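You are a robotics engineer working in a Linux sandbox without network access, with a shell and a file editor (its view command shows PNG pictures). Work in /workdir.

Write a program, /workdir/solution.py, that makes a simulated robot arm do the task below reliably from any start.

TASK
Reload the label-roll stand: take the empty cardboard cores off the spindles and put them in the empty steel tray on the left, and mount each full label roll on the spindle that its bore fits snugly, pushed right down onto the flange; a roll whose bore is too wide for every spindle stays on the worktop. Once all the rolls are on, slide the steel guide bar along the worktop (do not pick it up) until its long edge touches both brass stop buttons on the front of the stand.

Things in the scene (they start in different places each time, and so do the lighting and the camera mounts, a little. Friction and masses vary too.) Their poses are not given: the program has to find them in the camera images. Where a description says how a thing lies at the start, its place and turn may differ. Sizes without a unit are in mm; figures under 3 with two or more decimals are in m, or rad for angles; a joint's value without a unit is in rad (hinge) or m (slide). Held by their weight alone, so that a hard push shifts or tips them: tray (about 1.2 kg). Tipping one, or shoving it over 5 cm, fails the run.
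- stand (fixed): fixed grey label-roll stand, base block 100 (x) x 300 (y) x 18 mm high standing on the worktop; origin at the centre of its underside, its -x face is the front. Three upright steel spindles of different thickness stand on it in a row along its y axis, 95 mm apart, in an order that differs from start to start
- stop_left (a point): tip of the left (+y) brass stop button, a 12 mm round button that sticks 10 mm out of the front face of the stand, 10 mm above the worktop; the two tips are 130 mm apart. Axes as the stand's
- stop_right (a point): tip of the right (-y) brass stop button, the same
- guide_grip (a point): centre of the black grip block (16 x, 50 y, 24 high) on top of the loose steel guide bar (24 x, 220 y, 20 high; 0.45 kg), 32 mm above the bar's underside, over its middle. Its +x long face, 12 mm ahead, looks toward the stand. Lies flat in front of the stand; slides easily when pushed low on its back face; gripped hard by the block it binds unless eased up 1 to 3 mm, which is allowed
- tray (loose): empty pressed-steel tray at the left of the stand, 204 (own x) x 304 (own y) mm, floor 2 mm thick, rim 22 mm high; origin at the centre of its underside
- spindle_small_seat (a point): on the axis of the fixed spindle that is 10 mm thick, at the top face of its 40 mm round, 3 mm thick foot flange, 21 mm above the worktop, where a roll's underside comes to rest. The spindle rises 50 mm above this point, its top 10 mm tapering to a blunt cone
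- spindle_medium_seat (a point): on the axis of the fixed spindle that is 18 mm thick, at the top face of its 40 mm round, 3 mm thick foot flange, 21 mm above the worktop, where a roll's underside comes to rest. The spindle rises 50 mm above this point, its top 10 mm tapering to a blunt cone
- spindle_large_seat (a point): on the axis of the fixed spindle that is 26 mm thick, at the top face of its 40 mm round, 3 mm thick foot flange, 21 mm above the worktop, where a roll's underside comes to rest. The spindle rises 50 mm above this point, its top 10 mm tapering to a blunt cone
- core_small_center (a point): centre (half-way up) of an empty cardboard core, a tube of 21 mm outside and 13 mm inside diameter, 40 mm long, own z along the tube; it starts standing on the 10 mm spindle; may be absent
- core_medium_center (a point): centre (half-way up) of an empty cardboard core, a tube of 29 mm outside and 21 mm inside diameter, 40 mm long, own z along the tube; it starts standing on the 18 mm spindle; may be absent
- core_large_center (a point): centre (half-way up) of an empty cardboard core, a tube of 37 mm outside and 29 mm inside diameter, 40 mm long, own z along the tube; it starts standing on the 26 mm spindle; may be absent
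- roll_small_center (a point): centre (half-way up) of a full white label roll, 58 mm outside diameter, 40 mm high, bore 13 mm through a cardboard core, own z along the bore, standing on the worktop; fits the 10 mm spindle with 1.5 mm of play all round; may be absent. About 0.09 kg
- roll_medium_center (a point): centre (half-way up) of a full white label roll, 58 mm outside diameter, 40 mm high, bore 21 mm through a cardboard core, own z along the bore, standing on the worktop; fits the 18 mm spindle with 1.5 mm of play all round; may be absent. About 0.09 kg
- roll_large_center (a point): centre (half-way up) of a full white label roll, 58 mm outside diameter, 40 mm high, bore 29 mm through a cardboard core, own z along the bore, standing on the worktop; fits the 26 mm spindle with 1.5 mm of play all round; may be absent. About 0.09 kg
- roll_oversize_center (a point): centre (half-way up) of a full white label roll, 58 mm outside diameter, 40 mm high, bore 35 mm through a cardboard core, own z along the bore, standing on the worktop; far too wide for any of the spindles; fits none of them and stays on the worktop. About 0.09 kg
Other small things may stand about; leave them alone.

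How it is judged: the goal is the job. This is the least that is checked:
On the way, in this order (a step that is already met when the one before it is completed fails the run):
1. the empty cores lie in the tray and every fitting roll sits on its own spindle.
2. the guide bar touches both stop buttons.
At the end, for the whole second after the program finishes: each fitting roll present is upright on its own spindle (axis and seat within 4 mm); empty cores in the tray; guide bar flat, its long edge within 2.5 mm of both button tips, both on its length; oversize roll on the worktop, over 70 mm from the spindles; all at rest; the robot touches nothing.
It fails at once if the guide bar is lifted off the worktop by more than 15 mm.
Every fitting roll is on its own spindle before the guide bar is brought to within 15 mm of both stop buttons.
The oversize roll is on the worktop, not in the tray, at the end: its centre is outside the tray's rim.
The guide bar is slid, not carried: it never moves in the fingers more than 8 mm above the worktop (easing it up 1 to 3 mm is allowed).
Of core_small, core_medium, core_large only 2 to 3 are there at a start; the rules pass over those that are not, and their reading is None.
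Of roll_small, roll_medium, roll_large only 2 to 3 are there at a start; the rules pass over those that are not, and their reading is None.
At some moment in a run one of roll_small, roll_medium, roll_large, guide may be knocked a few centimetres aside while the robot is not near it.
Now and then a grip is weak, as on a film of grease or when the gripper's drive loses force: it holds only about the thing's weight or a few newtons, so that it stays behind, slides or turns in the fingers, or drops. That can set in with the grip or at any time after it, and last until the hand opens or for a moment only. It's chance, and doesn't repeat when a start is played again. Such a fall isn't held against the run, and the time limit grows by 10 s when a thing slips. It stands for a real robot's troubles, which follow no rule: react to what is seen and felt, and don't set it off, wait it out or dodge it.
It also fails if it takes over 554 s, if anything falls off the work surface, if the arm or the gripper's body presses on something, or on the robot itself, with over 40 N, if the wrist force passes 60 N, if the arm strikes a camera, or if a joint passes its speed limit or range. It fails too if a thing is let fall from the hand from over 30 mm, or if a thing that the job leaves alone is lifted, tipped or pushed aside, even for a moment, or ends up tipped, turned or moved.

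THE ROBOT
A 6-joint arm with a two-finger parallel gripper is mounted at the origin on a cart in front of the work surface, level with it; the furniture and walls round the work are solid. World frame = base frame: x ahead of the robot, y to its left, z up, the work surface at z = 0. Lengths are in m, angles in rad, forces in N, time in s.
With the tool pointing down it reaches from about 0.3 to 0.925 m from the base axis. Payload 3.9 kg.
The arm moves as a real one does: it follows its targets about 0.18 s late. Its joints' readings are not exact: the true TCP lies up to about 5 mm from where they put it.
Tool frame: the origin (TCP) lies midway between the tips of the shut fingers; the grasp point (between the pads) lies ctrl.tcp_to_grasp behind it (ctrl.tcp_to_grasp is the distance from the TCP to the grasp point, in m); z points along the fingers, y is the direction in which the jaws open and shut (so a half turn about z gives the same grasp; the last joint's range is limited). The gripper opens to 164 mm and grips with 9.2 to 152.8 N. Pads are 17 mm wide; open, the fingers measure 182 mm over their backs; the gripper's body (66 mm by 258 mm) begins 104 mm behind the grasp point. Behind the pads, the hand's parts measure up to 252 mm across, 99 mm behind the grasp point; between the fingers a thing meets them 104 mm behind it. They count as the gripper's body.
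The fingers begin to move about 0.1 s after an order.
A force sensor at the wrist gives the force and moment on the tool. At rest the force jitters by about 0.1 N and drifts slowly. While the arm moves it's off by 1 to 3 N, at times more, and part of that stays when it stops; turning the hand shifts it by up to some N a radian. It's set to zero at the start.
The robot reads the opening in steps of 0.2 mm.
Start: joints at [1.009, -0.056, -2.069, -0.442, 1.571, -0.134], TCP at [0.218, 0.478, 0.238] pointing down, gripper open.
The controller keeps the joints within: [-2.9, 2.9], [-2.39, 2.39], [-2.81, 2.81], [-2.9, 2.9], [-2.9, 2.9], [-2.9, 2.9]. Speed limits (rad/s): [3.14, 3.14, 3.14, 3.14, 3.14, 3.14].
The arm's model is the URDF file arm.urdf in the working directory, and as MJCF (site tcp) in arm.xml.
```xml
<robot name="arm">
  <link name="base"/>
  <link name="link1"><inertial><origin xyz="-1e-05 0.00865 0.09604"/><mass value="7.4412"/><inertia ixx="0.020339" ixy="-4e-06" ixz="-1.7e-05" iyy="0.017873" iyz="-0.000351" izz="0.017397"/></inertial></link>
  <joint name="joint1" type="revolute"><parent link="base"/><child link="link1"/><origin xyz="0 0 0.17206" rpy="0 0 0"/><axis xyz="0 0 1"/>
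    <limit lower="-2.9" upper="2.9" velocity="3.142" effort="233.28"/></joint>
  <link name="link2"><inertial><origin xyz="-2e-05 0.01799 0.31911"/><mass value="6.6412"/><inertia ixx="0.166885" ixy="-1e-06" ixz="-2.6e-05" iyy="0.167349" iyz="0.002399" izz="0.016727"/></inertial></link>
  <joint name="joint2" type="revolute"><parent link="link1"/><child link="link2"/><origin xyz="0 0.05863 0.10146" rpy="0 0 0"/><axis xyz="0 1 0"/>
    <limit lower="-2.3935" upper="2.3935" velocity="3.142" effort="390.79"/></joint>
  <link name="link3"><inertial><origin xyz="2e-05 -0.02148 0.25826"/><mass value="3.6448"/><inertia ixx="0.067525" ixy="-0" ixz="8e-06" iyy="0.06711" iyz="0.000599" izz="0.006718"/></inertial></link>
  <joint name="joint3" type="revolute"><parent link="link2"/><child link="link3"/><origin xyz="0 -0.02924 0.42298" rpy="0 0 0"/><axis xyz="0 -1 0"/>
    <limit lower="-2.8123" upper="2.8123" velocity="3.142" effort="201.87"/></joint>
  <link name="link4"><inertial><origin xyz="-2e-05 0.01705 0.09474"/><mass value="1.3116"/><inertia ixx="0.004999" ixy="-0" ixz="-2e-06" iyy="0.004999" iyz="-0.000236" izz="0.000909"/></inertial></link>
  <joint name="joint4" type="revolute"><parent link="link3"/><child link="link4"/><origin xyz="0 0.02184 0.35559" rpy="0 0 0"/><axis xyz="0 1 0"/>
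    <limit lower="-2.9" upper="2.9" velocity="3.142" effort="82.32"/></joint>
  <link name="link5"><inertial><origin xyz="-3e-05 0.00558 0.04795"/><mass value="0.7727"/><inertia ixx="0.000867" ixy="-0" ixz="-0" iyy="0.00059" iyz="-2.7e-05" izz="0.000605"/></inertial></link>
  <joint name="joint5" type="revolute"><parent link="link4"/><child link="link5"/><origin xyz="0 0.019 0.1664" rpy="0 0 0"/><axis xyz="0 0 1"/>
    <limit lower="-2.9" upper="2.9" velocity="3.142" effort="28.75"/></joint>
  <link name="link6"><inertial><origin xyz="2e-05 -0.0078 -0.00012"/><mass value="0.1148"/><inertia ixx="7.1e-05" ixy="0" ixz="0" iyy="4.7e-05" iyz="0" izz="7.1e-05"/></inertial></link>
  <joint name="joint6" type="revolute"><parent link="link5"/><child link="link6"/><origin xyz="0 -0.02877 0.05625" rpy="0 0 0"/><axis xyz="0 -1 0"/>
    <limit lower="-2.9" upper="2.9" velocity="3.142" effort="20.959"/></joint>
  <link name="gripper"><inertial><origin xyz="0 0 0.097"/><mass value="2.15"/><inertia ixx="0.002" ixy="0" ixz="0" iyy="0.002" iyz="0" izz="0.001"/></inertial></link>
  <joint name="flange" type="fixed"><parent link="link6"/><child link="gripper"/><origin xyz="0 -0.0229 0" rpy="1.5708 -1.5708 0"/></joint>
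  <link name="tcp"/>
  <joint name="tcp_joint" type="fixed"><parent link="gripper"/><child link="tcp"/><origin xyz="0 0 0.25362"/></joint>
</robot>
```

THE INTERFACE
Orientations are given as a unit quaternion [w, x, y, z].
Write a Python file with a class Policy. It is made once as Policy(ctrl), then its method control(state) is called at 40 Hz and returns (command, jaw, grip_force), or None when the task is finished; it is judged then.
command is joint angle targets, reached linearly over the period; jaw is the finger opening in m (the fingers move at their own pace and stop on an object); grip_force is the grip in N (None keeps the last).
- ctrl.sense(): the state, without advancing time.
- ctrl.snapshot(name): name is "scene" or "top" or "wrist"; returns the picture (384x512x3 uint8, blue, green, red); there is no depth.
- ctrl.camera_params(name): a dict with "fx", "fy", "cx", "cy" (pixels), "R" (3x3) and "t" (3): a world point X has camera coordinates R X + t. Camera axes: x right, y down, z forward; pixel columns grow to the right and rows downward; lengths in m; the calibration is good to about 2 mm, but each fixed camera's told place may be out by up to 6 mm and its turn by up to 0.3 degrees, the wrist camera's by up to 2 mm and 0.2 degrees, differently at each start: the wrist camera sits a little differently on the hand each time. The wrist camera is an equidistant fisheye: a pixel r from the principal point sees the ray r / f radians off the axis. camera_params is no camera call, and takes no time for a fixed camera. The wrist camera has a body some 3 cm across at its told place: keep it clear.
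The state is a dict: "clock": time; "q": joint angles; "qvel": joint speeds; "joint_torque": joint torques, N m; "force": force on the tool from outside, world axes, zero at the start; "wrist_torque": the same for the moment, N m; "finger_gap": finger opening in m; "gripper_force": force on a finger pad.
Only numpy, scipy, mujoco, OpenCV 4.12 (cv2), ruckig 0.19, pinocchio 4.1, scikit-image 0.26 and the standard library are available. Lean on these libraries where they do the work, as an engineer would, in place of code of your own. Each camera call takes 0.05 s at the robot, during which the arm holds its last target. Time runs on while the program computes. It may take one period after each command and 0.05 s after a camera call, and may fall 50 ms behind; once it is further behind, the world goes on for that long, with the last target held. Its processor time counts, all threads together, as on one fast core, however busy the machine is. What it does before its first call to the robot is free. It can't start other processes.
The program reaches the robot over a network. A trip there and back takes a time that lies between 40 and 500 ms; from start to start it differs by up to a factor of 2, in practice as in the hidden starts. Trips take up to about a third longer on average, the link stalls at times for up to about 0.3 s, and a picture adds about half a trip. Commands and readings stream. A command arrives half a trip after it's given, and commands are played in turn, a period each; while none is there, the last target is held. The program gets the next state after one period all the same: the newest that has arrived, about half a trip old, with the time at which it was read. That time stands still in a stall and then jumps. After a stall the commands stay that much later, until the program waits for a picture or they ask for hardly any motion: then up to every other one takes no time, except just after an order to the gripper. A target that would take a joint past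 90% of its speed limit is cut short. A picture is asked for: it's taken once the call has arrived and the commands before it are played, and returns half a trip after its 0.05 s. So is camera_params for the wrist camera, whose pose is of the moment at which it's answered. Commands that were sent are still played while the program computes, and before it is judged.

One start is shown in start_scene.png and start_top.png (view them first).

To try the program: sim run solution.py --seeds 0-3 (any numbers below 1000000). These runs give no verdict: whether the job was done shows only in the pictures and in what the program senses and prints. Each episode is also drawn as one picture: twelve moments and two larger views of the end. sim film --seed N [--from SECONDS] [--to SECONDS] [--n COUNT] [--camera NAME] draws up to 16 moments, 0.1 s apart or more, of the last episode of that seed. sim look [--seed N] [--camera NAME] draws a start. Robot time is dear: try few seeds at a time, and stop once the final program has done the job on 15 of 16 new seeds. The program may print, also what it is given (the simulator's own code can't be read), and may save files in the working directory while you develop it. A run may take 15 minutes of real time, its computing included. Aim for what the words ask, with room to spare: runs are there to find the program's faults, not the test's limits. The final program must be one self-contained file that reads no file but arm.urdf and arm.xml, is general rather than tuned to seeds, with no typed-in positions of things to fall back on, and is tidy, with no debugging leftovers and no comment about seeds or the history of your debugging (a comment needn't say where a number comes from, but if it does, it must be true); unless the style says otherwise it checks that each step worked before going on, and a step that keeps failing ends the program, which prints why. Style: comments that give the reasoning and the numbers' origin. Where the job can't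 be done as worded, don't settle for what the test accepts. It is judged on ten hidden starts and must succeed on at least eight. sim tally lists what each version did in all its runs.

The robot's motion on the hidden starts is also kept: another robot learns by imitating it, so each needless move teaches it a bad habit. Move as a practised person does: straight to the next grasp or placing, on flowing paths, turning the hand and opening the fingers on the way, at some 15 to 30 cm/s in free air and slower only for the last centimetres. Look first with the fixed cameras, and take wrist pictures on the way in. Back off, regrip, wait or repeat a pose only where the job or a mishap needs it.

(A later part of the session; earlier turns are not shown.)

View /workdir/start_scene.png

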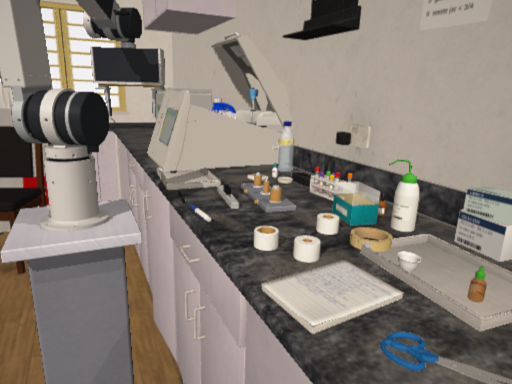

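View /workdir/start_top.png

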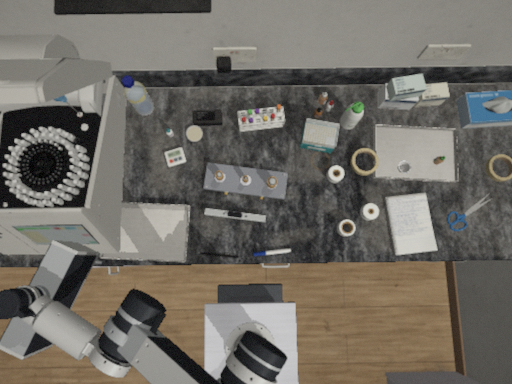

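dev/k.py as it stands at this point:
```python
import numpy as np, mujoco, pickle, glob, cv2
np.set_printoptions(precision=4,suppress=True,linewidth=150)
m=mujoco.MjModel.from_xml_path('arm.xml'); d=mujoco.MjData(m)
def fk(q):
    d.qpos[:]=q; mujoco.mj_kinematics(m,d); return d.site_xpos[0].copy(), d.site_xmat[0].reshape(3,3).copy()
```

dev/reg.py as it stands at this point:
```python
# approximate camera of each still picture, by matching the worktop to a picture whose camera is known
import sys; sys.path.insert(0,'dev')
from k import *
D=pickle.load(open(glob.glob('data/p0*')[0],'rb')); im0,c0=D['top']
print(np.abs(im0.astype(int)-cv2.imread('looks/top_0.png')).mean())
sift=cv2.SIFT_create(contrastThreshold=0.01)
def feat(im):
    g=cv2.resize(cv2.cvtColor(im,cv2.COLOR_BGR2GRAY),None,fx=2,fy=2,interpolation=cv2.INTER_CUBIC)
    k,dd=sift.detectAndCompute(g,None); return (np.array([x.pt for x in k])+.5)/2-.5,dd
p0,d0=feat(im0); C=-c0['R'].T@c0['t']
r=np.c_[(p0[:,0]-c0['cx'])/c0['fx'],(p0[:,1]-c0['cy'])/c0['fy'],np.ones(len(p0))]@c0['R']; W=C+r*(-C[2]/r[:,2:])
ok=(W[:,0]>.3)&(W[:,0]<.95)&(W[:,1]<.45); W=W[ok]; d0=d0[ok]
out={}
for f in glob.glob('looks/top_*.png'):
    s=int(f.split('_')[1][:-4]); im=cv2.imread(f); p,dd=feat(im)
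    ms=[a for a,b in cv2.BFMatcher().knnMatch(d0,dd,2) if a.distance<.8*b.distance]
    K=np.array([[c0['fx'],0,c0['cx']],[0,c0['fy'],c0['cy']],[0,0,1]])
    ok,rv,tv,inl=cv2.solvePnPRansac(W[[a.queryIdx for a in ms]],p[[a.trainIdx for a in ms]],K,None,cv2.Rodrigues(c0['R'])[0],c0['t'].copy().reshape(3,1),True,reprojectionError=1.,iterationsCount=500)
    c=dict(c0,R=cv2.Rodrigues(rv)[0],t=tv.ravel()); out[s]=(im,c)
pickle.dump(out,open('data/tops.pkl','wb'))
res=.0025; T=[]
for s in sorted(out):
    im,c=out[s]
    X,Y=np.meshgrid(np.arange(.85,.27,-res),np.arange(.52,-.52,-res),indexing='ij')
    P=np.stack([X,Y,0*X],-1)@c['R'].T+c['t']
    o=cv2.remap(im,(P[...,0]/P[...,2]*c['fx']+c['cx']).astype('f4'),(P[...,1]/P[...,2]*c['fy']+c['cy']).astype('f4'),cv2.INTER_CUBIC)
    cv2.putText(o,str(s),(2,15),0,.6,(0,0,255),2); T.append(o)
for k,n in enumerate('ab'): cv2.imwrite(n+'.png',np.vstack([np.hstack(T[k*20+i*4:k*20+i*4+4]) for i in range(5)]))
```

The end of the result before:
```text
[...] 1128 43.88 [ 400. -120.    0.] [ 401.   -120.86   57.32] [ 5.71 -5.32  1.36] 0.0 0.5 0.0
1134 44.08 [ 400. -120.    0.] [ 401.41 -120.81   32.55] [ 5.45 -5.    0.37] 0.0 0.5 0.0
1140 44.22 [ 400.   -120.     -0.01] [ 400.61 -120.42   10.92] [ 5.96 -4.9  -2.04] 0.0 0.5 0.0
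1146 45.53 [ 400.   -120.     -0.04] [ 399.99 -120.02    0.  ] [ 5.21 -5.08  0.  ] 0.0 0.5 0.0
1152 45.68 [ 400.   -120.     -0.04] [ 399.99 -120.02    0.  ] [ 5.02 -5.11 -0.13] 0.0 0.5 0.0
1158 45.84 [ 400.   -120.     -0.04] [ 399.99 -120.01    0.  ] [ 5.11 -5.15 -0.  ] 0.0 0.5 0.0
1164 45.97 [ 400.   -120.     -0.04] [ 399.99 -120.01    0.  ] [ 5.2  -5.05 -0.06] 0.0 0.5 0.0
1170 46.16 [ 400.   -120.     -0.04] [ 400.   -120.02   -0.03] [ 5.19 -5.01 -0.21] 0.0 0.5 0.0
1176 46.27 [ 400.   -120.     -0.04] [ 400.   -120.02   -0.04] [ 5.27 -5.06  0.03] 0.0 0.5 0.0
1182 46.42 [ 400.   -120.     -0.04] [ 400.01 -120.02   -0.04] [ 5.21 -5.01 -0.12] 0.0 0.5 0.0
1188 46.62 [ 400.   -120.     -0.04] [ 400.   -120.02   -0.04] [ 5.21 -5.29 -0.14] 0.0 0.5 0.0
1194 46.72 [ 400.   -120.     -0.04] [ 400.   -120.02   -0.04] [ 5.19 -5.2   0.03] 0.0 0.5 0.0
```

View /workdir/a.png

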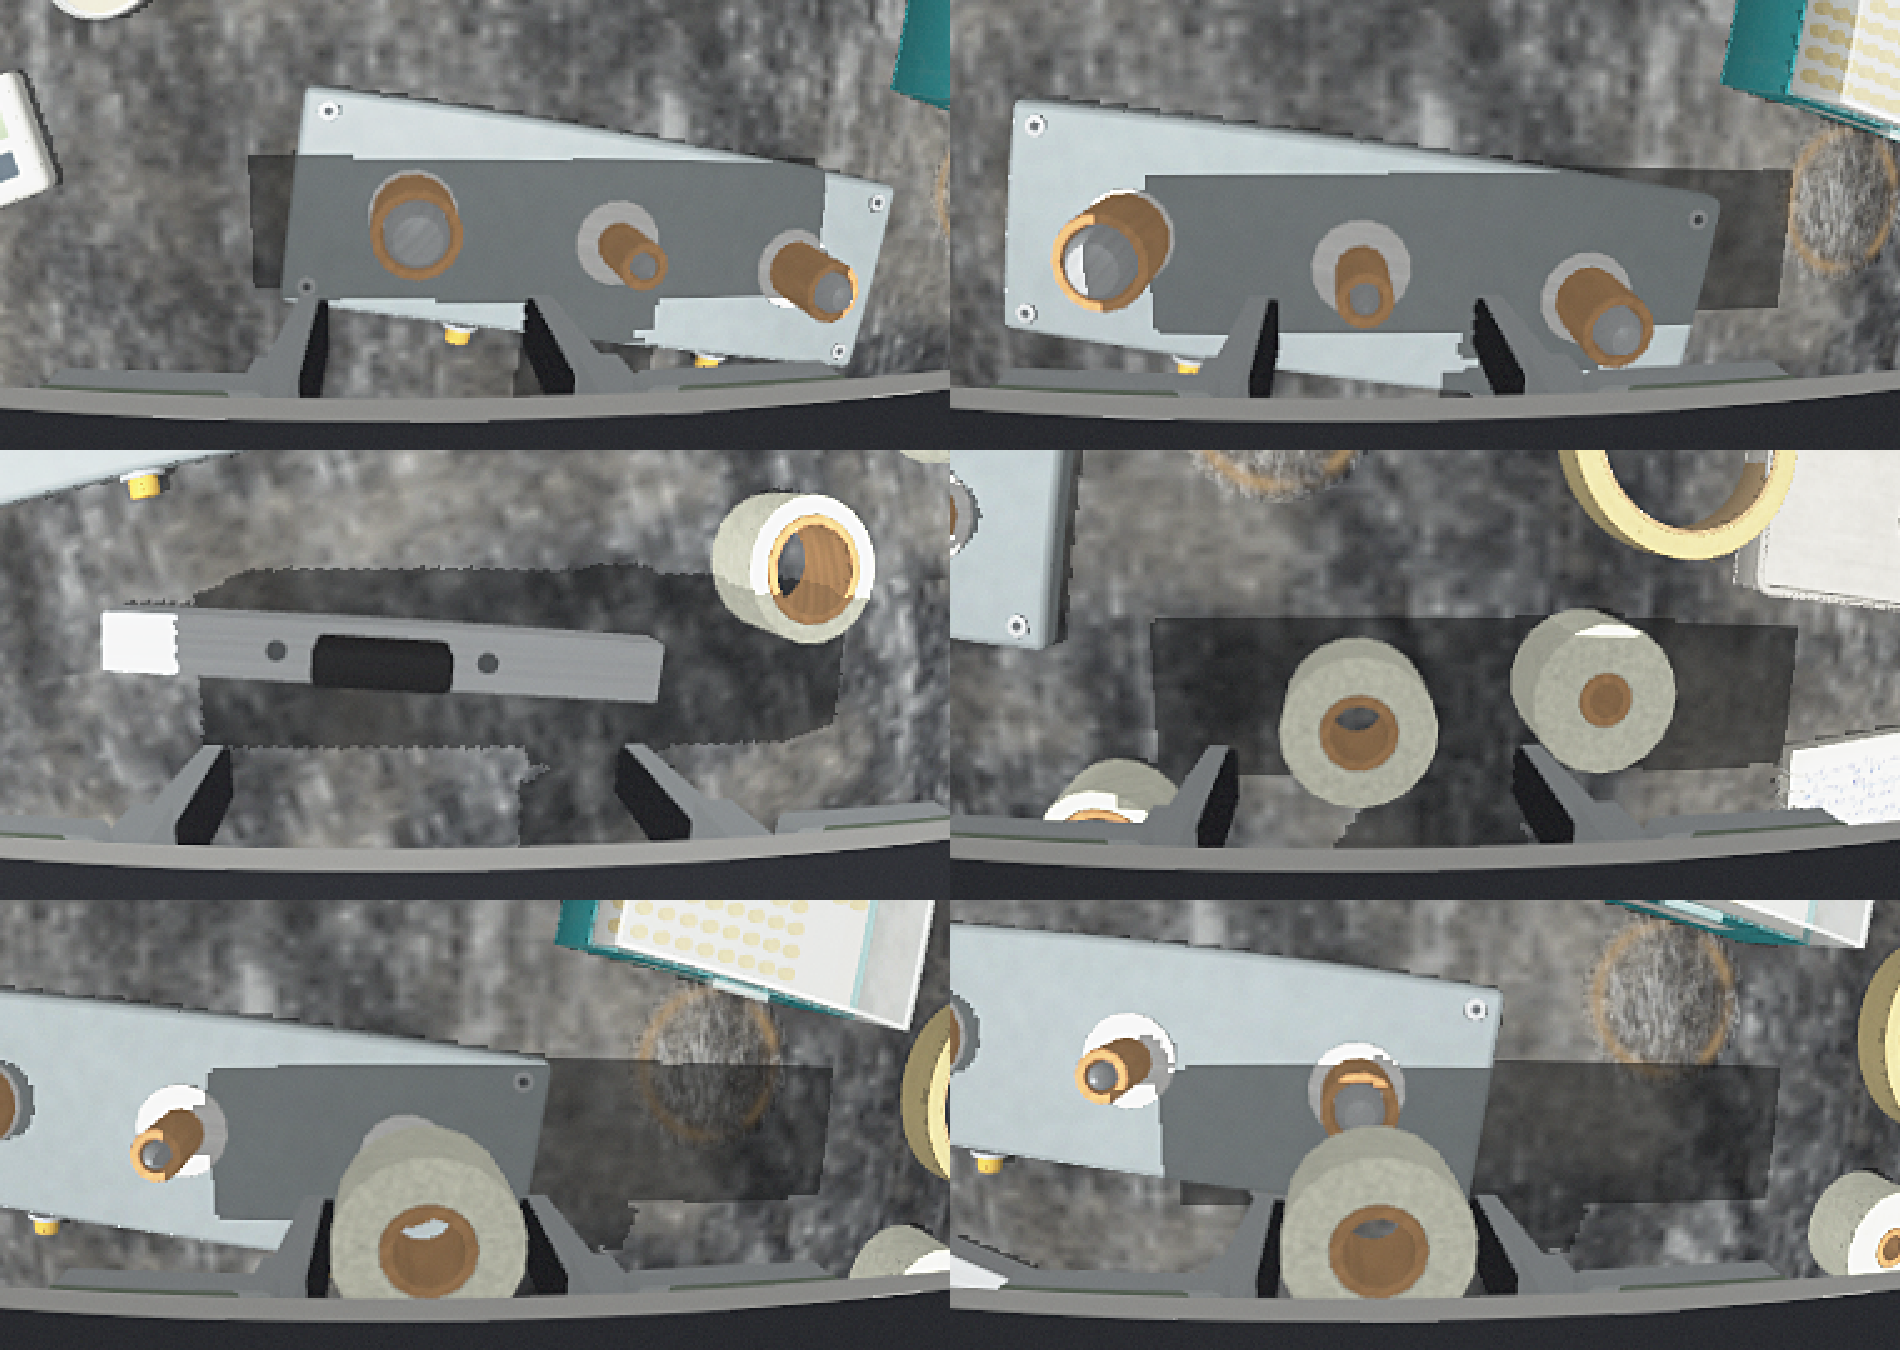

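```bash
cd /workdir; cat > dev/part1.py <<'E'
"""Reload the label-roll stand: cores to the tray, rolls onto their spindles, guide bar to its stops.

The top camera finds everything to about a centimetre. The wrist camera then measures each thing on
the way in, by fitting the edges of its known shape. What has to meet (roll and spindle, bar and
buttons) is measured in one and the same picture, so that the errors of camera and arm cancel.

The arm is stiff and a reading comes back up to 0.8 s after the command that caused it, too late to
stop on contact at any useful speed. So things are held lightly enough to slide in the fingers
before the force can grow large, and the one hard contact, bar on buttons, is crept up to.

Lengths are in m. A thing's pose is (x, y, z, yaw) of the middle of its underside, in the frame
that the joint readings give. Sizes are those of the task description unless a comment says otherwise.
"""
from collections import namedtuple
from itertools import permutations

import cv2
import mujoco
import numpy as np
from ruckig import InputParameter, Ruckig, Trajectory
from scipy.optimize import least_squares, minimize
from scipy.spatial.transform import Rotation

cv2.setNumThreads(1)  # all threads' time is charged, so more threads gain nothing

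# ---------------------------------------------------------------------------- the things
BORE = {"small": 0.013, "medium": 0.021, "large": 0.029, "oversize": 0.035}
FITTING = ("small", "medium", "large")
CORE_OD = {size: bore + 0.008 for size, bore in BORE.items()}  # a roll's own core has the same 4 mm wall
TUBE_H = 0.040  # cores and rolls alike
ROLL_R = 0.029
STAND_X, STAND_Y, STAND_H = 0.100, 0.300, 0.018
SPINDLE_Y = (0.095, 0.0, -0.095)  # left to right
FLANGE_R, SEAT_Z, TIP_Z = 0.020, 0.021, 0.071
STOP_X, STOP_Y = -0.060, 0.065  # the buttons' tips in the stand's frame
BAR_X, BAR_Y, BAR_H = 0.024, 0.220, 0.020
BLOCK_X, BLOCK_Y, BLOCK_TOP = 0.016, 0.050, 0.044
TRAY_X, TRAY_Y, TRAY_H, TRAY_FLOOR = 0.204, 0.304, 0.022, 0.002

# ---------------------------------------------------------------------------- the robot
PERIOD = 0.025
PAD_W, FINGER_T = 0.017, 0.009  # the thickness is (182 - 164) / 2 mm


class Failure(Exception):
    """A step cannot be done, or keeps failing; the message says why."""


def rot_z(yaw):
    c, s = np.cos(yaw), np.sin(yaw)
    return np.array([[c, -s, 0], [s, c, 0], [0, 0, 1]])


def to_world(pose, points):
    return np.asarray(points, float) @ rot_z(pose[3]).T + pose[:3]


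def to_local(pose, points):
    return (np.asarray(points, float) - pose[:3]) @ rot_z(pose[3])


def seat(stand, i):
    return to_world(stand, [0, SPINDLE_Y[i], SEAT_Z])


# ============================================================================ seeing
# An outline is a row of points with their tangents, running anticlockwise seen from above, and the
# kind of edge expected at each: brighter inside, browner inside, or a change of brightness either way.
Outline = namedtuple("Outline", "points tangents kind")
BRIGHT, BROWN, EITHER = range(3)


def ring(radius, z, kind=BRIGHT, centre=(0, 0), count=48):
    a = np.arange(count) * 2 * np.pi / count
    points = np.c_[centre[0] + radius * np.cos(a), centre[1] + radius * np.sin(a), np.full(count, z)]
    return Outline(points, np.c_[-np.sin(a), np.cos(a), 0 * a], np.full(count, kind))


def segment(start, end, kind=BRIGHT, spacing=0.004):
    start, end = np.array(start, float), np.array(end, float)
    length = np.linalg.norm(end - start)
    count = max(int(length / spacing), 4)
    share = (np.arange(count)[:, None] + 0.5) / count
    return Outline(start + share * (end - start), np.tile((end - start) / length, (count, 1)), np.full(count, kind))


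def join(outlines):
    return Outline(*(np.concatenate(field) for field in zip(*outlines)))


def rectangle(size_x, size_y, z, spacing=0.004):
    corners = [(a * size_x / 2, b * size_y / 2, z) for a, b in ((1, -1), (1, 1), (-1, 1), (-1, -1))]
    return join([segment(corners[i], corners[(i + 1) % 4], spacing=spacing) for i in range(4)])


def part(outline, keep):
    return Outline(*(field[keep] for field in outline))


def faces_camera(view, outline, pose):
    """Which points of an outline lie on a side wall that the camera sees."""
    outward = np.cross(outline.tangents, [0, 0, 1])
    return np.sum(outward * (to_local(pose, view.centre) - outline.points), axis=1) > 0


def cylinder(base, radius, height=TUBE_H):
    """Points on both rims of an upright cylinder."""
    return np.vstack([ring(radius, z, count=24).points for z in (0, height)]) + base[:3]


def box(xs, ys, zs):
    return np.array([(x, y, z) for x in xs for y in ys for z in zs], float)


class View:
    """A picture with its camera, and a mask of the pixels that are known to be covered."""

    def __init__(self, image, camera, fisheye=False):
        self.image, self.fisheye = image, fisheye
        self.R, self.t = np.array(camera["R"]), np.array(camera["t"])
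        self.focal = np.array([camera["fx"], camera["fy"]])
        self.principal = np.array([camera["cx"], camera["cy"]])
        self.centre = -self.R.T @ self.t
        blue, green, red = cv2.split(image.astype(np.float32))
        self.grey = (blue + green + red) / 3
        self.brown = red - blue
        # Colour ratios are the same in light and shade. Measured (red - blue) / grey: cardboard 0.7 to
        # 0.9, steel and paper under 0.2. The test on green leaves out yellow things (tape, brass) and red ones.
        greenness = (green - blue) / np.maximum(self.brown, 1)
        self.cardboard = (self.brown > 0.45 * self.grey + 5) & (greenness > 0.25) & (greenness < 0.68)
        self.clear = np.ones(image.shape[:2], np.uint8)

    def project(self, points):
        p = np.asarray(points) @ self.R.T + self.t
        if self.fisheye:
            r = np.hypot(p[..., :1], p[..., 1:2]) + 1e-12
            return p[..., :2] / r * np.arctan2(r, p[..., 2:]) * self.focal + self.principal
        return p[..., :2] / p[..., 2:] * self.focal + self.principal

    def on_plane(self, pixels, z):
        """Where the pixels' rays meet the level plane at height z."""
        u = (np.asarray(pixels, float) - self.principal) / self.focal
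        if self.fisheye:
            angle = np.linalg.norm(u, axis=-1, keepdims=True) + 1e-12
            u = u * np.tan(angle) / angle
        rays = np.concatenate([u, np.ones_like(u[..., :1])], axis=-1) @ self.R
        return self.centre + rays * (z - self.centre[2]) / rays[..., 2:]

    @staticmethod
    def sample(channel, pixels):
        return cv2.remap(channel, pixels.astype(np.float32), None, cv2.INTER_LINEAR)

    def silhouette(self, points):
        """Mask of the convex body that has these corner points."""
        mask = np.zeros(self.clear.shape, np.uint8)
        hull = cv2.convexHull(np.round(self.project(points) * 16).astype(np.int32))
        return cv2.fillConvexPoly(mask, hull, 1, shift=4) > 0

    def hide(self, points):
        self.clear[self.silhouette(points)] = 0

    def sees(self, points):
        return self.sample(self.clear, self.project(points).reshape(1, -1, 2))[0] > 0


def plane_grid(centre, span, z, step):
    xs, ys = (np.arange(-s, s + step / 2, step) + c for c, s in zip(centre, span))
    x, y = np.meshgrid(xs, ys, indexing="ij")
    return np.stack([x, y, np.full_like(x, z)], axis=-1)


def match_outline(view, outline, z, centre, span, yaws, step=0.003):
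    """Search a level area for a bright flat outline. Returns its pose and a score, 1 at best."""
    reach = np.abs(outline.points[:, :2]).max() * 1.3
    grid = plane_grid(centre, np.array(span) + reach, z + outline.points[0, 2], step)
    pixels = view.project(grid)
    # The logarithm makes an edge as strong in shade as in light; tanh stops a few strong ones outvoting the rest.
    flat = cv2.GaussianBlur(np.log(view.sample(view.grey, pixels) + 10), (0, 0), 0.8)
    gradient = np.stack(np.gradient(flat), axis=-1)
    size = np.linalg.norm(gradient, axis=-1, keepdims=True) + 1e-6
    clear = cv2.erode(view.sample(view.clear, pixels), np.ones((3, 3), np.uint8))
    gradient = (gradient * np.tanh(size / 0.1) / size * clear[..., None]).astype(np.float32)
    half, best = int(reach / step), (None, -np.inf)
    for yaw in yaws:
        cells = np.round((outline.points @ rot_z(yaw).T)[:, :2] / step).astype(int) + half
        inward = np.cross([0, 0, 1], outline.tangents @ rot_z(yaw).T)[:, :2]
        template = np.zeros((2 * half + 1, 2 * half + 1, 2), np.float32)
        np.add.at(template, (cells[:, 0], cells[:, 1]), inward / len(cells))
        _, score, _, (j, i) = cv2.minMaxLoc(cv2.matchTemplate(gradient, template, cv2.TM_CCORR))
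        if score > best[1]:
            best = np.r_[grid[i + half, j + half, :2], z, yaw], score
    return best


def fit_edges(view, outline, guess, sigma, widths=(5, 3, 2), place=to_world):
    """Move an outline onto the picture's edges, to a fraction of a pixel.

    place(parameters, points) puts the outline in the world, sigma is how far each parameter is expected
    to be off, and widths are the search distances in pixels, pass by pass. Returns the parameters and
    the share of the visible points that found their edge.
    """
    guess, sigma = np.array(guess, float), np.array(sigma, float)
    shift = np.zeros(len(guess))  # from the guess, in units of sigma
    for width in widths:
        now = guess + shift * sigma
        shown = part(outline, view.sees(place(now, outline.points)))
        if len(shown.kind) < 12:
            return guess, 0.0
        pixels = view.project(place(now, shown.points))
        along = view.project(place(now, shown.points + 1e-4 * shown.tangents)) - pixels
        normal = np.c_[-along[:, 1], along[:, 0]] / np.linalg.norm(along, axis=1, keepdims=True)
        offsets = np.arange(-width - 1, width + 1.1, 0.5)
        probes = pixels[:, None] + offsets[:, None] * normal[:, None]
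        profile = np.where((shown.kind == BROWN)[:, None], view.sample(view.brown, probes), view.sample(view.grey, probes))
        fall = profile[:, :-4] - profile[:, 4:]  # outward, over 2 pixels
        fall = np.where((shown.kind == EITHER)[:, None], np.abs(fall), fall)
        rows = np.arange(len(fall))
        k = 1 + np.argmax((fall * np.exp(-0.5 * (offsets[2:-2] / width) ** 2))[:, 1:-1], axis=1)
        before, peak, after = fall[rows, k - 1], fall[rows, k], fall[rows, k + 1]
        vertex = np.clip((before - after) / np.minimum(2 * (before - 2 * peak + after), -1e-6), -1, 1)
        edge = np.sum(pixels * normal, axis=1) + offsets[2:-2][k] + 0.5 * vertex
        found = (peak > 8) & (view.sample(view.clear, probes).min(axis=1) > 0)  # 8 grey levels is well above the noise

        def misfit(s):
            return np.sum(view.project(place(guess + s * sigma, shown.points)) * normal, axis=1) - edge

        # The Cauchy loss lets go of points that caught a shadow's edge or the worktop's grain.
        shift = least_squares(lambda s: np.r_[misfit(s)[found], 0.5 * s], shift, loss="cauchy",
                              f_scale=width / 5, xtol=1e-3, max_nfev=12).x
    return guess + shift * sigma, float(np.mean(found & (np.abs(misfit(shift)) < 1)))


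STAND_TOP = rectangle(STAND_X, STAND_Y, STAND_H)
FLANGES = join([ring(FLANGE_R, SEAT_Z, centre=(0, y), count=72) for y in SPINDLE_Y])
BAR_TOP = rectangle(BAR_X, BAR_Y, BAR_H, spacing=0.003)
# The tray's left end is often out of sight under the analyser, so it is left out.
TRAY_RIM = rectangle(TRAY_X, TRAY_Y, TRAY_H)
TRAY_RIM = part(TRAY_RIM, TRAY_RIM.points[:, 1] < 0.05)


def find_in_top(view, name, outline, centre, span, max_yaw):
    yaws = np.arange(-max_yaw, max_yaw + 0.01, 0.04)
    pose, score = match_outline(view, outline, 0.0, centre, span, yaws)
    if score < 0.4:
        raise Failure(f"the {name} is not to be seen in the top picture (score {score:.2f})")
    return fit_edges(view, outline, pose, (0.005, 0.005, 1e-5, 0.05), widths=(2, 2))[0]


def find_rolls_in_top(view, centre, span):
    """Upright rolls on the worktop: (position, diameter of what is not paper), a white ring round a brown middle."""
    step = 0.002
    grid = plane_grid(centre, span, TUBE_H, step)
    pixels = view.project(grid)
    grey, brown = view.sample(view.grey, pixels), view.sample(view.brown, pixels)
    radius = np.hypot(*np.mgrid[-20:21, -20:21]) * step

    def band(channel, inner, outer):
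        kernel = ((radius >= inner) & (radius <= outer)).astype(np.float32)
        return cv2.filter2D(channel, -1, kernel / kernel.sum())

    # Between 23 and 27 mm from the axis every roll is paper; within 11 mm none is.
    paper = band(grey, 0.023, 0.027)
    unevenness = np.sqrt(np.maximum(band(grey ** 2, 0.023, 0.027) - paper ** 2, 0))
    score = (paper - np.maximum(band(grey, 0.034, 0.040), band(grey, 0, 0.011)) - unevenness) / (paper + 10)
    browner = (band(brown, 0, 0.021) - band(brown, 0.024, 0.027)) / (paper + 10)
    peaks = (score == cv2.dilate(score, np.ones((21, 21), np.uint8))) & (score > 0.12) & (browner > 0.02)
    rolls = []
    for cell in np.argwhere(peaks):
        point = grid[tuple(cell)]
        # Cardboard and bore are both poor in blue: the blue that is missing, summed, measures their area.
        patch = plane_grid(point[:2], (0.03, 0.03), TUBE_H, 0.001)
        blue = view.sample(view.image[..., 0].astype(np.float32), view.project(patch))
        distance = np.linalg.norm(patch - point, axis=-1)
        white = np.median(blue[(distance > 0.023) & (distance < 0.026)])
        middle = (blue < 0.68 * white) & (distance < 0.025)
        if middle.sum() > 100:
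            rolls.append((np.r_[patch[middle].mean(axis=0)[:2], 0.0], 2 * np.sqrt(middle.sum() / np.pi) * 0.001))
    return rolls


def name_rolls(rolls):
    """The oversize roll is always there and no size comes twice: take the naming that fits best."""
    if not 3 <= len(rolls) <= 4:
        raise Failure(f"{len(rolls)} rolls are seen on the worktop, where 3 or 4 are expected")
    namings = [n for n in permutations(BORE, len(rolls)) if "oversize" in n]
    best = min(namings, key=lambda n: sum((CORE_OD[size] - roll[1]) ** 2 for size, roll in zip(n, rolls)))
    return {size: roll[0] for size, roll in zip(best, rolls)}


def cardboard_blobs(view, min_pixels):
    """Convex outline, in pixels, of each patch of cardboard."""
    mask = cv2.morphologyEx((view.cardboard & (view.clear > 0)).astype(np.uint8), cv2.MORPH_CLOSE, np.ones((3, 3), np.uint8))
    contours, _ = cv2.findContours(mask, cv2.RETR_EXTERNAL, cv2.CHAIN_APPROX_NONE)
    hulls = [cv2.convexHull(c) for c in contours]
    return [h[:, 0] for h in hulls if cv2.contourArea(h) >= min_pixels]


def overlap(view, blob, points):
    """Intersection over union of a blob and the silhouette of a convex body."""
    blob = blob.astype(np.float32)
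    body = cv2.convexHull(view.project(points).astype(np.float32))
    common = cv2.intersectConvexConvex(blob, body)[0]
    return common / (cv2.contourArea(blob) + cv2.contourArea(body) - common)


def read_spindles(view, stand):
    """Size of each spindle, left to right, and which carry a core. Two cores are enough to tell all three sizes."""
    blobs = cardboard_blobs(view, 100)
    fit = [{size: max((overlap(view, b, cylinder(seat(stand, i), CORE_OD[size] / 2)) for b in blobs), default=0)
            for size in FITTING} for i in range(3)]
    sizes = max(permutations(FITTING), key=lambda order: sum(f[size] for f, size in zip(fit, order)))
    return list(sizes), [i for i in range(3) if fit[i][sizes[i]] > 0.5]


def roll_outline(view, size, position):
    """The edges of an upright roll that show well: round its core, and its silhouette at top and bottom."""
    top, bottom = ring(ROLL_R, TUBE_H, EITHER), ring(ROLL_R, 0, EITHER)
    near = faces_camera(view, top, np.r_[position, 0])
    return join([ring(CORE_OD[size] / 2, TUBE_H, BROWN, count=72), part(top, ~near), part(bottom, near)])


def find_roll(view, size, near, reach):
    """The upright roll of this size within reach of a position and at its height; None if there is none."""
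    best = None
    for blob in cardboard_blobs(view, 150):
        centre, radius = cv2.minEnclosingCircle(view.on_plane(blob, near[2] + TUBE_H)[:, :2].astype(np.float32))
        # Large and oversize cores differ by 6 mm, so 3 mm either way tells the sizes apart.
        if abs(2 * radius - CORE_OD[size]) < 0.003 and np.linalg.norm(centre - near[:2]) < reach:
            guess = np.r_[centre, near[2]]
            position, share = fit_edges(view, roll_outline(view, size, guess), guess, (0.003, 0.003, 0.002),
                                        widths=(3, 2), place=lambda p, points: points + p)
            if share > 0.6 and (best is None or share > best[1]):
                best = position, share
    return best and best[0]


def measure_stand(view, guess, search):
    """The stand's pose, its height too: the row of flanges and the 300 mm base give the scale."""
    if search:
        guess, _ = match_outline(view, STAND_TOP, guess[2], guess[:2], (0.025, 0.025), guess[3] + np.arange(-2, 3) * 0.015, 0.002)
    return fit_edges(view, join([STAND_TOP, FLANGES]), guess, (0.004, 0.004, 0.004, 0.02), widths=(6, 4, 2, 2))
E
cat > dev/t1.py <<'E'
import sys,time; sys.path.insert(0,'dev')
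from k import *
from part1 import *
tops=pickle.load(open('data/tops.pkl','rb'))
import part1
mo=part1.match_outline; sc=[]
def w(*a,**k):
    r=mo(*a,**k); sc.append(r[1]); return r
part1.match_outline=w
T=[]
for s in sorted(tops):
    t=time.process_time(); v=View(*tops[s]); sc.clear()
    st=find_in_top(v,'s',STAND_TOP,(.6,0),(.25,.35),.4)
    tr=find_in_top(v,'t',TRAY_RIM,to_world(st,[-.1,.35,0])[:2],(.25,.2),.4)
    b=find_in_top(v,'b',BAR_TOP,to_world(st,[-.18,0,0])[:2],(.11,.13),.8)
    r=find_rolls_in_top(v,(.55,0),(.3,.6))
    n=name_rolls(r)
    print(s,st[[0,1,3]],tr[[0,1,3]],to_local(st,b[:3])[:2],'%.2f'%(b[3]-st[3]),np.round(sc,2),np.round(sorted(1e3*x[1] for x in r),1),'%.2f'%(time.process_time()-t))
    im=cv2.resize(v.image,None,fx=1.5,fy=1.5)
    for o,p in ((STAND_TOP,st),(TRAY_RIM,tr),(BAR_TOP,b)):
        for u in v.project(to_world(p,o.points))[::3]: im[int(u[1]*1.5+.75),int(u[0]*1.5+.75)]=(0,0,255)
    for k,p in n.items(): u=v.project(p+[0,0,.04])*1.5; cv2.putText(im,k[0],(int(u[0]+12),int(u[1])),0,.6,(0,255,0),2)
    T.append(im[180:390,160:610])
cv2.imwrite('a.png',np.vstack([np.hstack(T[i*4:i*4+4]) for i in range(10)]))
E
python3 dev/t1.py
```

```text
0 [ 0.6383 -0.0363 -0.1496] [0.4491 0.3236 0.0542] [-0.135  -0.0159] -0.22 [0.87 0.91 0.76] [17.3 25.5 33.7 39.5] 0.55
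1 [ 0.637  -0.0105  0.1312] [0.4446 0.2937 0.0641] [-0.1379  0.0174] 0.15 [0.79 0.86 0.75] [18.3 26.3 34.3 38.9] 0.52
2 [ 0.6     0.0221 -0.1252] [0.4351 0.4129 0.0495] [-0.1375 -0.0024] 0.16 [0.88 0.86 0.81] [18.4 34.3 39.2] 0.53
3 [ 0.6132 -0.0491  0.018 ] [ 0.494   0.3186 -0.0331] [-0.1432 -0.0214] -0.10 [0.84 0.89 0.8 ] [18.8 26.5 39.6] 0.55
4 [ 0.658  -0.0287 -0.1301] [ 0.4862  0.3184 -0.0326] [-0.1365 -0.0274] 0.02 [0.88 0.91 0.72] [18.2 34.2 39.3] 0.52
5 [ 0.6606  0.0195 -0.0684] [ 0.4668  0.369  -0.058 ] [-0.1529  0.0205] 0.22 [0.83 0.87 0.75] [18.2 26.  38.8] 0.53
6 [ 0.6429 -0.0131 -0.0431] [ 0.4468  0.3467 -0.0898] [-0.1549  0.0118] 0.24 [0.88 0.87 0.82] [18.4 26.1 39.4] 0.53
7 [ 0.6823 -0.0032 -0.0847] [0.4814 0.3341 0.0904] [-0.1402 -0.0263] -0.09 [0.87 0.84 0.75] [19.3 27.  35.1 40. ] 0.55
8 [0.6527 0.0247 0.0839] [0.4736 0.348  0.0218] [-0.1439  0.001 ] 0.10 [0.86 0.85 0.77] [26.3 34.2 39.4] 0.53
9 [ 0.6511 -0.0181  0.0811] [ 0.4407  0.3646 -0.1037] [-0.1509  0.0167] 0.15 [0.9  0.89 0.81] [17.4 25.6 34.2 39.4] 0.54
10 [ 0.6352 -0.0247 -0.1084] [0.4607 0.3541 0.0103] [-0.1355  0.0292] 0.17 [0.78 0.87 0.74] [17.8 26.1 33.8 38.3] 0.49
11 [ 0.6453 -0.0354 -0.1475] [ 0.5011  0.3125 -0.0854] [-0.1383 -0.0268] 0.18 [0.88 0.88 0.73] [17.9 26.  38.8] 0.45
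12 [ 0.6172  0.0316 -0.0971] [0.4934 0.3514 0.0301] [-0.132  -0.0129] 0.22 [0.89 0.84 0.79] [18.  26.6 34.  39.3] 0.47
13 [ 0.6267  0.0463 -0.0749] [ 0.446   0.3608 -0.0181] [-0.1332 -0.0077] 0.01 [0.87 0.92 0.78] [17.6 26.1 33.7 39.3] 0.45
14 [0.6278 0.0045 0.1047] [ 0.4096  0.384  -0.0653] [-0.1339 -0.0047] -0.13 [0.83 0.94 0.84] [18.1 26.  34.3 39.3] 0.45
15 [ 0.6954 -0.0042 -0.1372] [ 0.5113  0.3404 -0.0445] [-0.1318  0.0032] 0.17 [0.71 0.74 0.82] [18.1 26.2 33.6 38.9] 0.44
16 [ 0.5819  0.0234 -0.0483] [0.4198 0.3787 0.025 ] [-0.1367  0.0015] 0.15 [0.87 0.9  0.78] [18.5 25.5 34.2 38.7] 0.44
17 [ 0.6504 -0.0268 -0.041 ] [ 0.4651  0.3569 -0.0608] [-0.1369 -0.0004] -0.08 [0.88 0.84 0.73] [18.8 26.5 34.7 39.6] 0.45
18 [ 0.6277 -0.0232 -0.1276] [0.4535 0.3055 0.0765] [-0.1517  0.0155] -0.08 [0.82 0.9  0.78] [17.5 33.8 38.6] 0.45
19 [ 0.6264  0.0378 -0.1336] [ 0.4367  0.3428 -0.0873] [-0.1371 -0.0032] 0.00 [0.81 0.9  0.78] [19.  34.5 39.8] 0.45
20 [ 0.6252 -0.0305  0.003 ] [0.4543 0.33   0.0821] [-0.1436 -0.0112] -0.13 [0.8  0.93 0.75] [18.2 26.1 34.4 39.3] 0.55
21 [ 0.5704  0.0306 -0.1263] [ 0.4147  0.3598 -0.0912] [-0.1371 -0.0249] -0.09 [0.85 0.88 0.77] [18.1 26.3 34.  39.4] 0.55
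22 [0.5811 0.017  0.0412] [0.444  0.4161 0.0102] [-0.1374  0.0272] -0.01 [0.89 0.88 0.83] [18.3 25.7 34.2 39.3] 0.50
23 [ 0.572   0.0307 -0.1201] [ 0.4106  0.361  -0.035 ] [-0.1465 -0.0066] -0.10 [0.86 0.96 0.86] [17.9 34.  39.2] 0.47
24 [ 0.6144 -0.0184 -0.0055] [ 0.4369  0.3598 -0.0533] [-0.1517  0.0125] 0.10 [0.85 0.87 0.79] [25.1 33.9 38.6] 0.45
25 [ 0.6299 -0.0271 -0.046 ] [ 0.5073  0.3517 -0.0415] [-0.1305 -0.0029] 0.10 [0.85 0.88 0.75] [17.5 33.4 39.4] 0.46
26 [0.59   0.0455 0.0616] [ 0.4544  0.4297 -0.0618] [-0.1429  0.0044] 0.05 [0.8  0.85 0.83] [18.6 26.7 34.5 40.4] 0.45
27 [ 0.6308  0.0101 -0.0574] [0.4172 0.3784 0.0443] [-0.1515 -0.027 ] 0.21 [0.86 0.9  0.79] [18.5 26.4 40. ] 0.45
28 [ 0.6175  0.0448 -0.1432] [ 0.4235  0.3631 -0.0007] [-0.1293  0.0269] 0.24 [0.83 0.95 0.78] [26.2 33.6 39. ] 0.45
29 [ 0.5754  0.0077 -0.0743] [ 0.4639  0.3788 -0.0471] [-0.1431 -0.0183] 0.23 [0.8  0.92 0.81] [17.8 25.9 34.2 38.8] 0.45
30 [0.589  0.0204 0.0214] [0.4123 0.3794 0.0128] [-0.1325 -0.0052] -0.03 [0.83 0.89 0.79] [18.6 26.9 34.5 40.1] 0.45
31 [ 0.6943 -0.0056 -0.0132] [0.5105 0.3827 0.0655] [-0.1549 -0.0046] -0.02 [0.91 0.81 0.82] [18.8 27.  34.9 39.6] 0.46
32 [ 0.5649  0.029  -0.0576] [ 0.4134  0.3753 -0.0533] [-0.1466  0.0294] 0.22 [0.9  0.91 0.78] [17.7 21.6 33.9 38.5] 0.44
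33 [ 0.6039  0.0374 -0.0788] [0.4147 0.3834 0.039 ] [-0.1474 -0.0216] -0.01 [0.9  0.92 0.74] [18.1 33.7 39.1] 0.47
34 [0.6528 0.0351 0.043 ] [ 0.5137  0.3504 -0.0321] [-0.1323 -0.0088] -0.17 [0.86 0.76 0.74] [17.7 33.8 38.5] 0.47
35 [0.5726 0.0752 0.1317] [0.4335 0.4305 0.0787] [-0.1464 -0.0204] -0.18 [0.85 0.82 0.77] [18.3 26.7 39.4] 0.46
36 [ 0.6033 -0.053  -0.0324] [ 0.4787  0.3027 -0.0852] [-0.1436 -0.0016] 0.18 [0.83 0.85 0.76] [18.1 33.6 39.3] 0.46
37 [0.6331 0.0358 0.0576] [0.424  0.3737 0.0737] [-0.1545 -0.0149] 0.11 [0.89 0.91 0.79] [18.1 26.2 34.3 39.8] 0.45
38 [ 0.6304 -0.0212  0.0378] [ 0.47    0.3457 -0.0087] [-0.1484 -0.0192] 0.14 [0.85 0.9  0.76] [26.3 34.4 39.4] 0.46
39 [ 0.5875  0.042  -0.0593] [ 0.4174  0.4103 -0.0415] [-0.1478  0.0127] 0.11 [0.84 0.94 0.81] [25.9 34.1 39.8] 0.50
```

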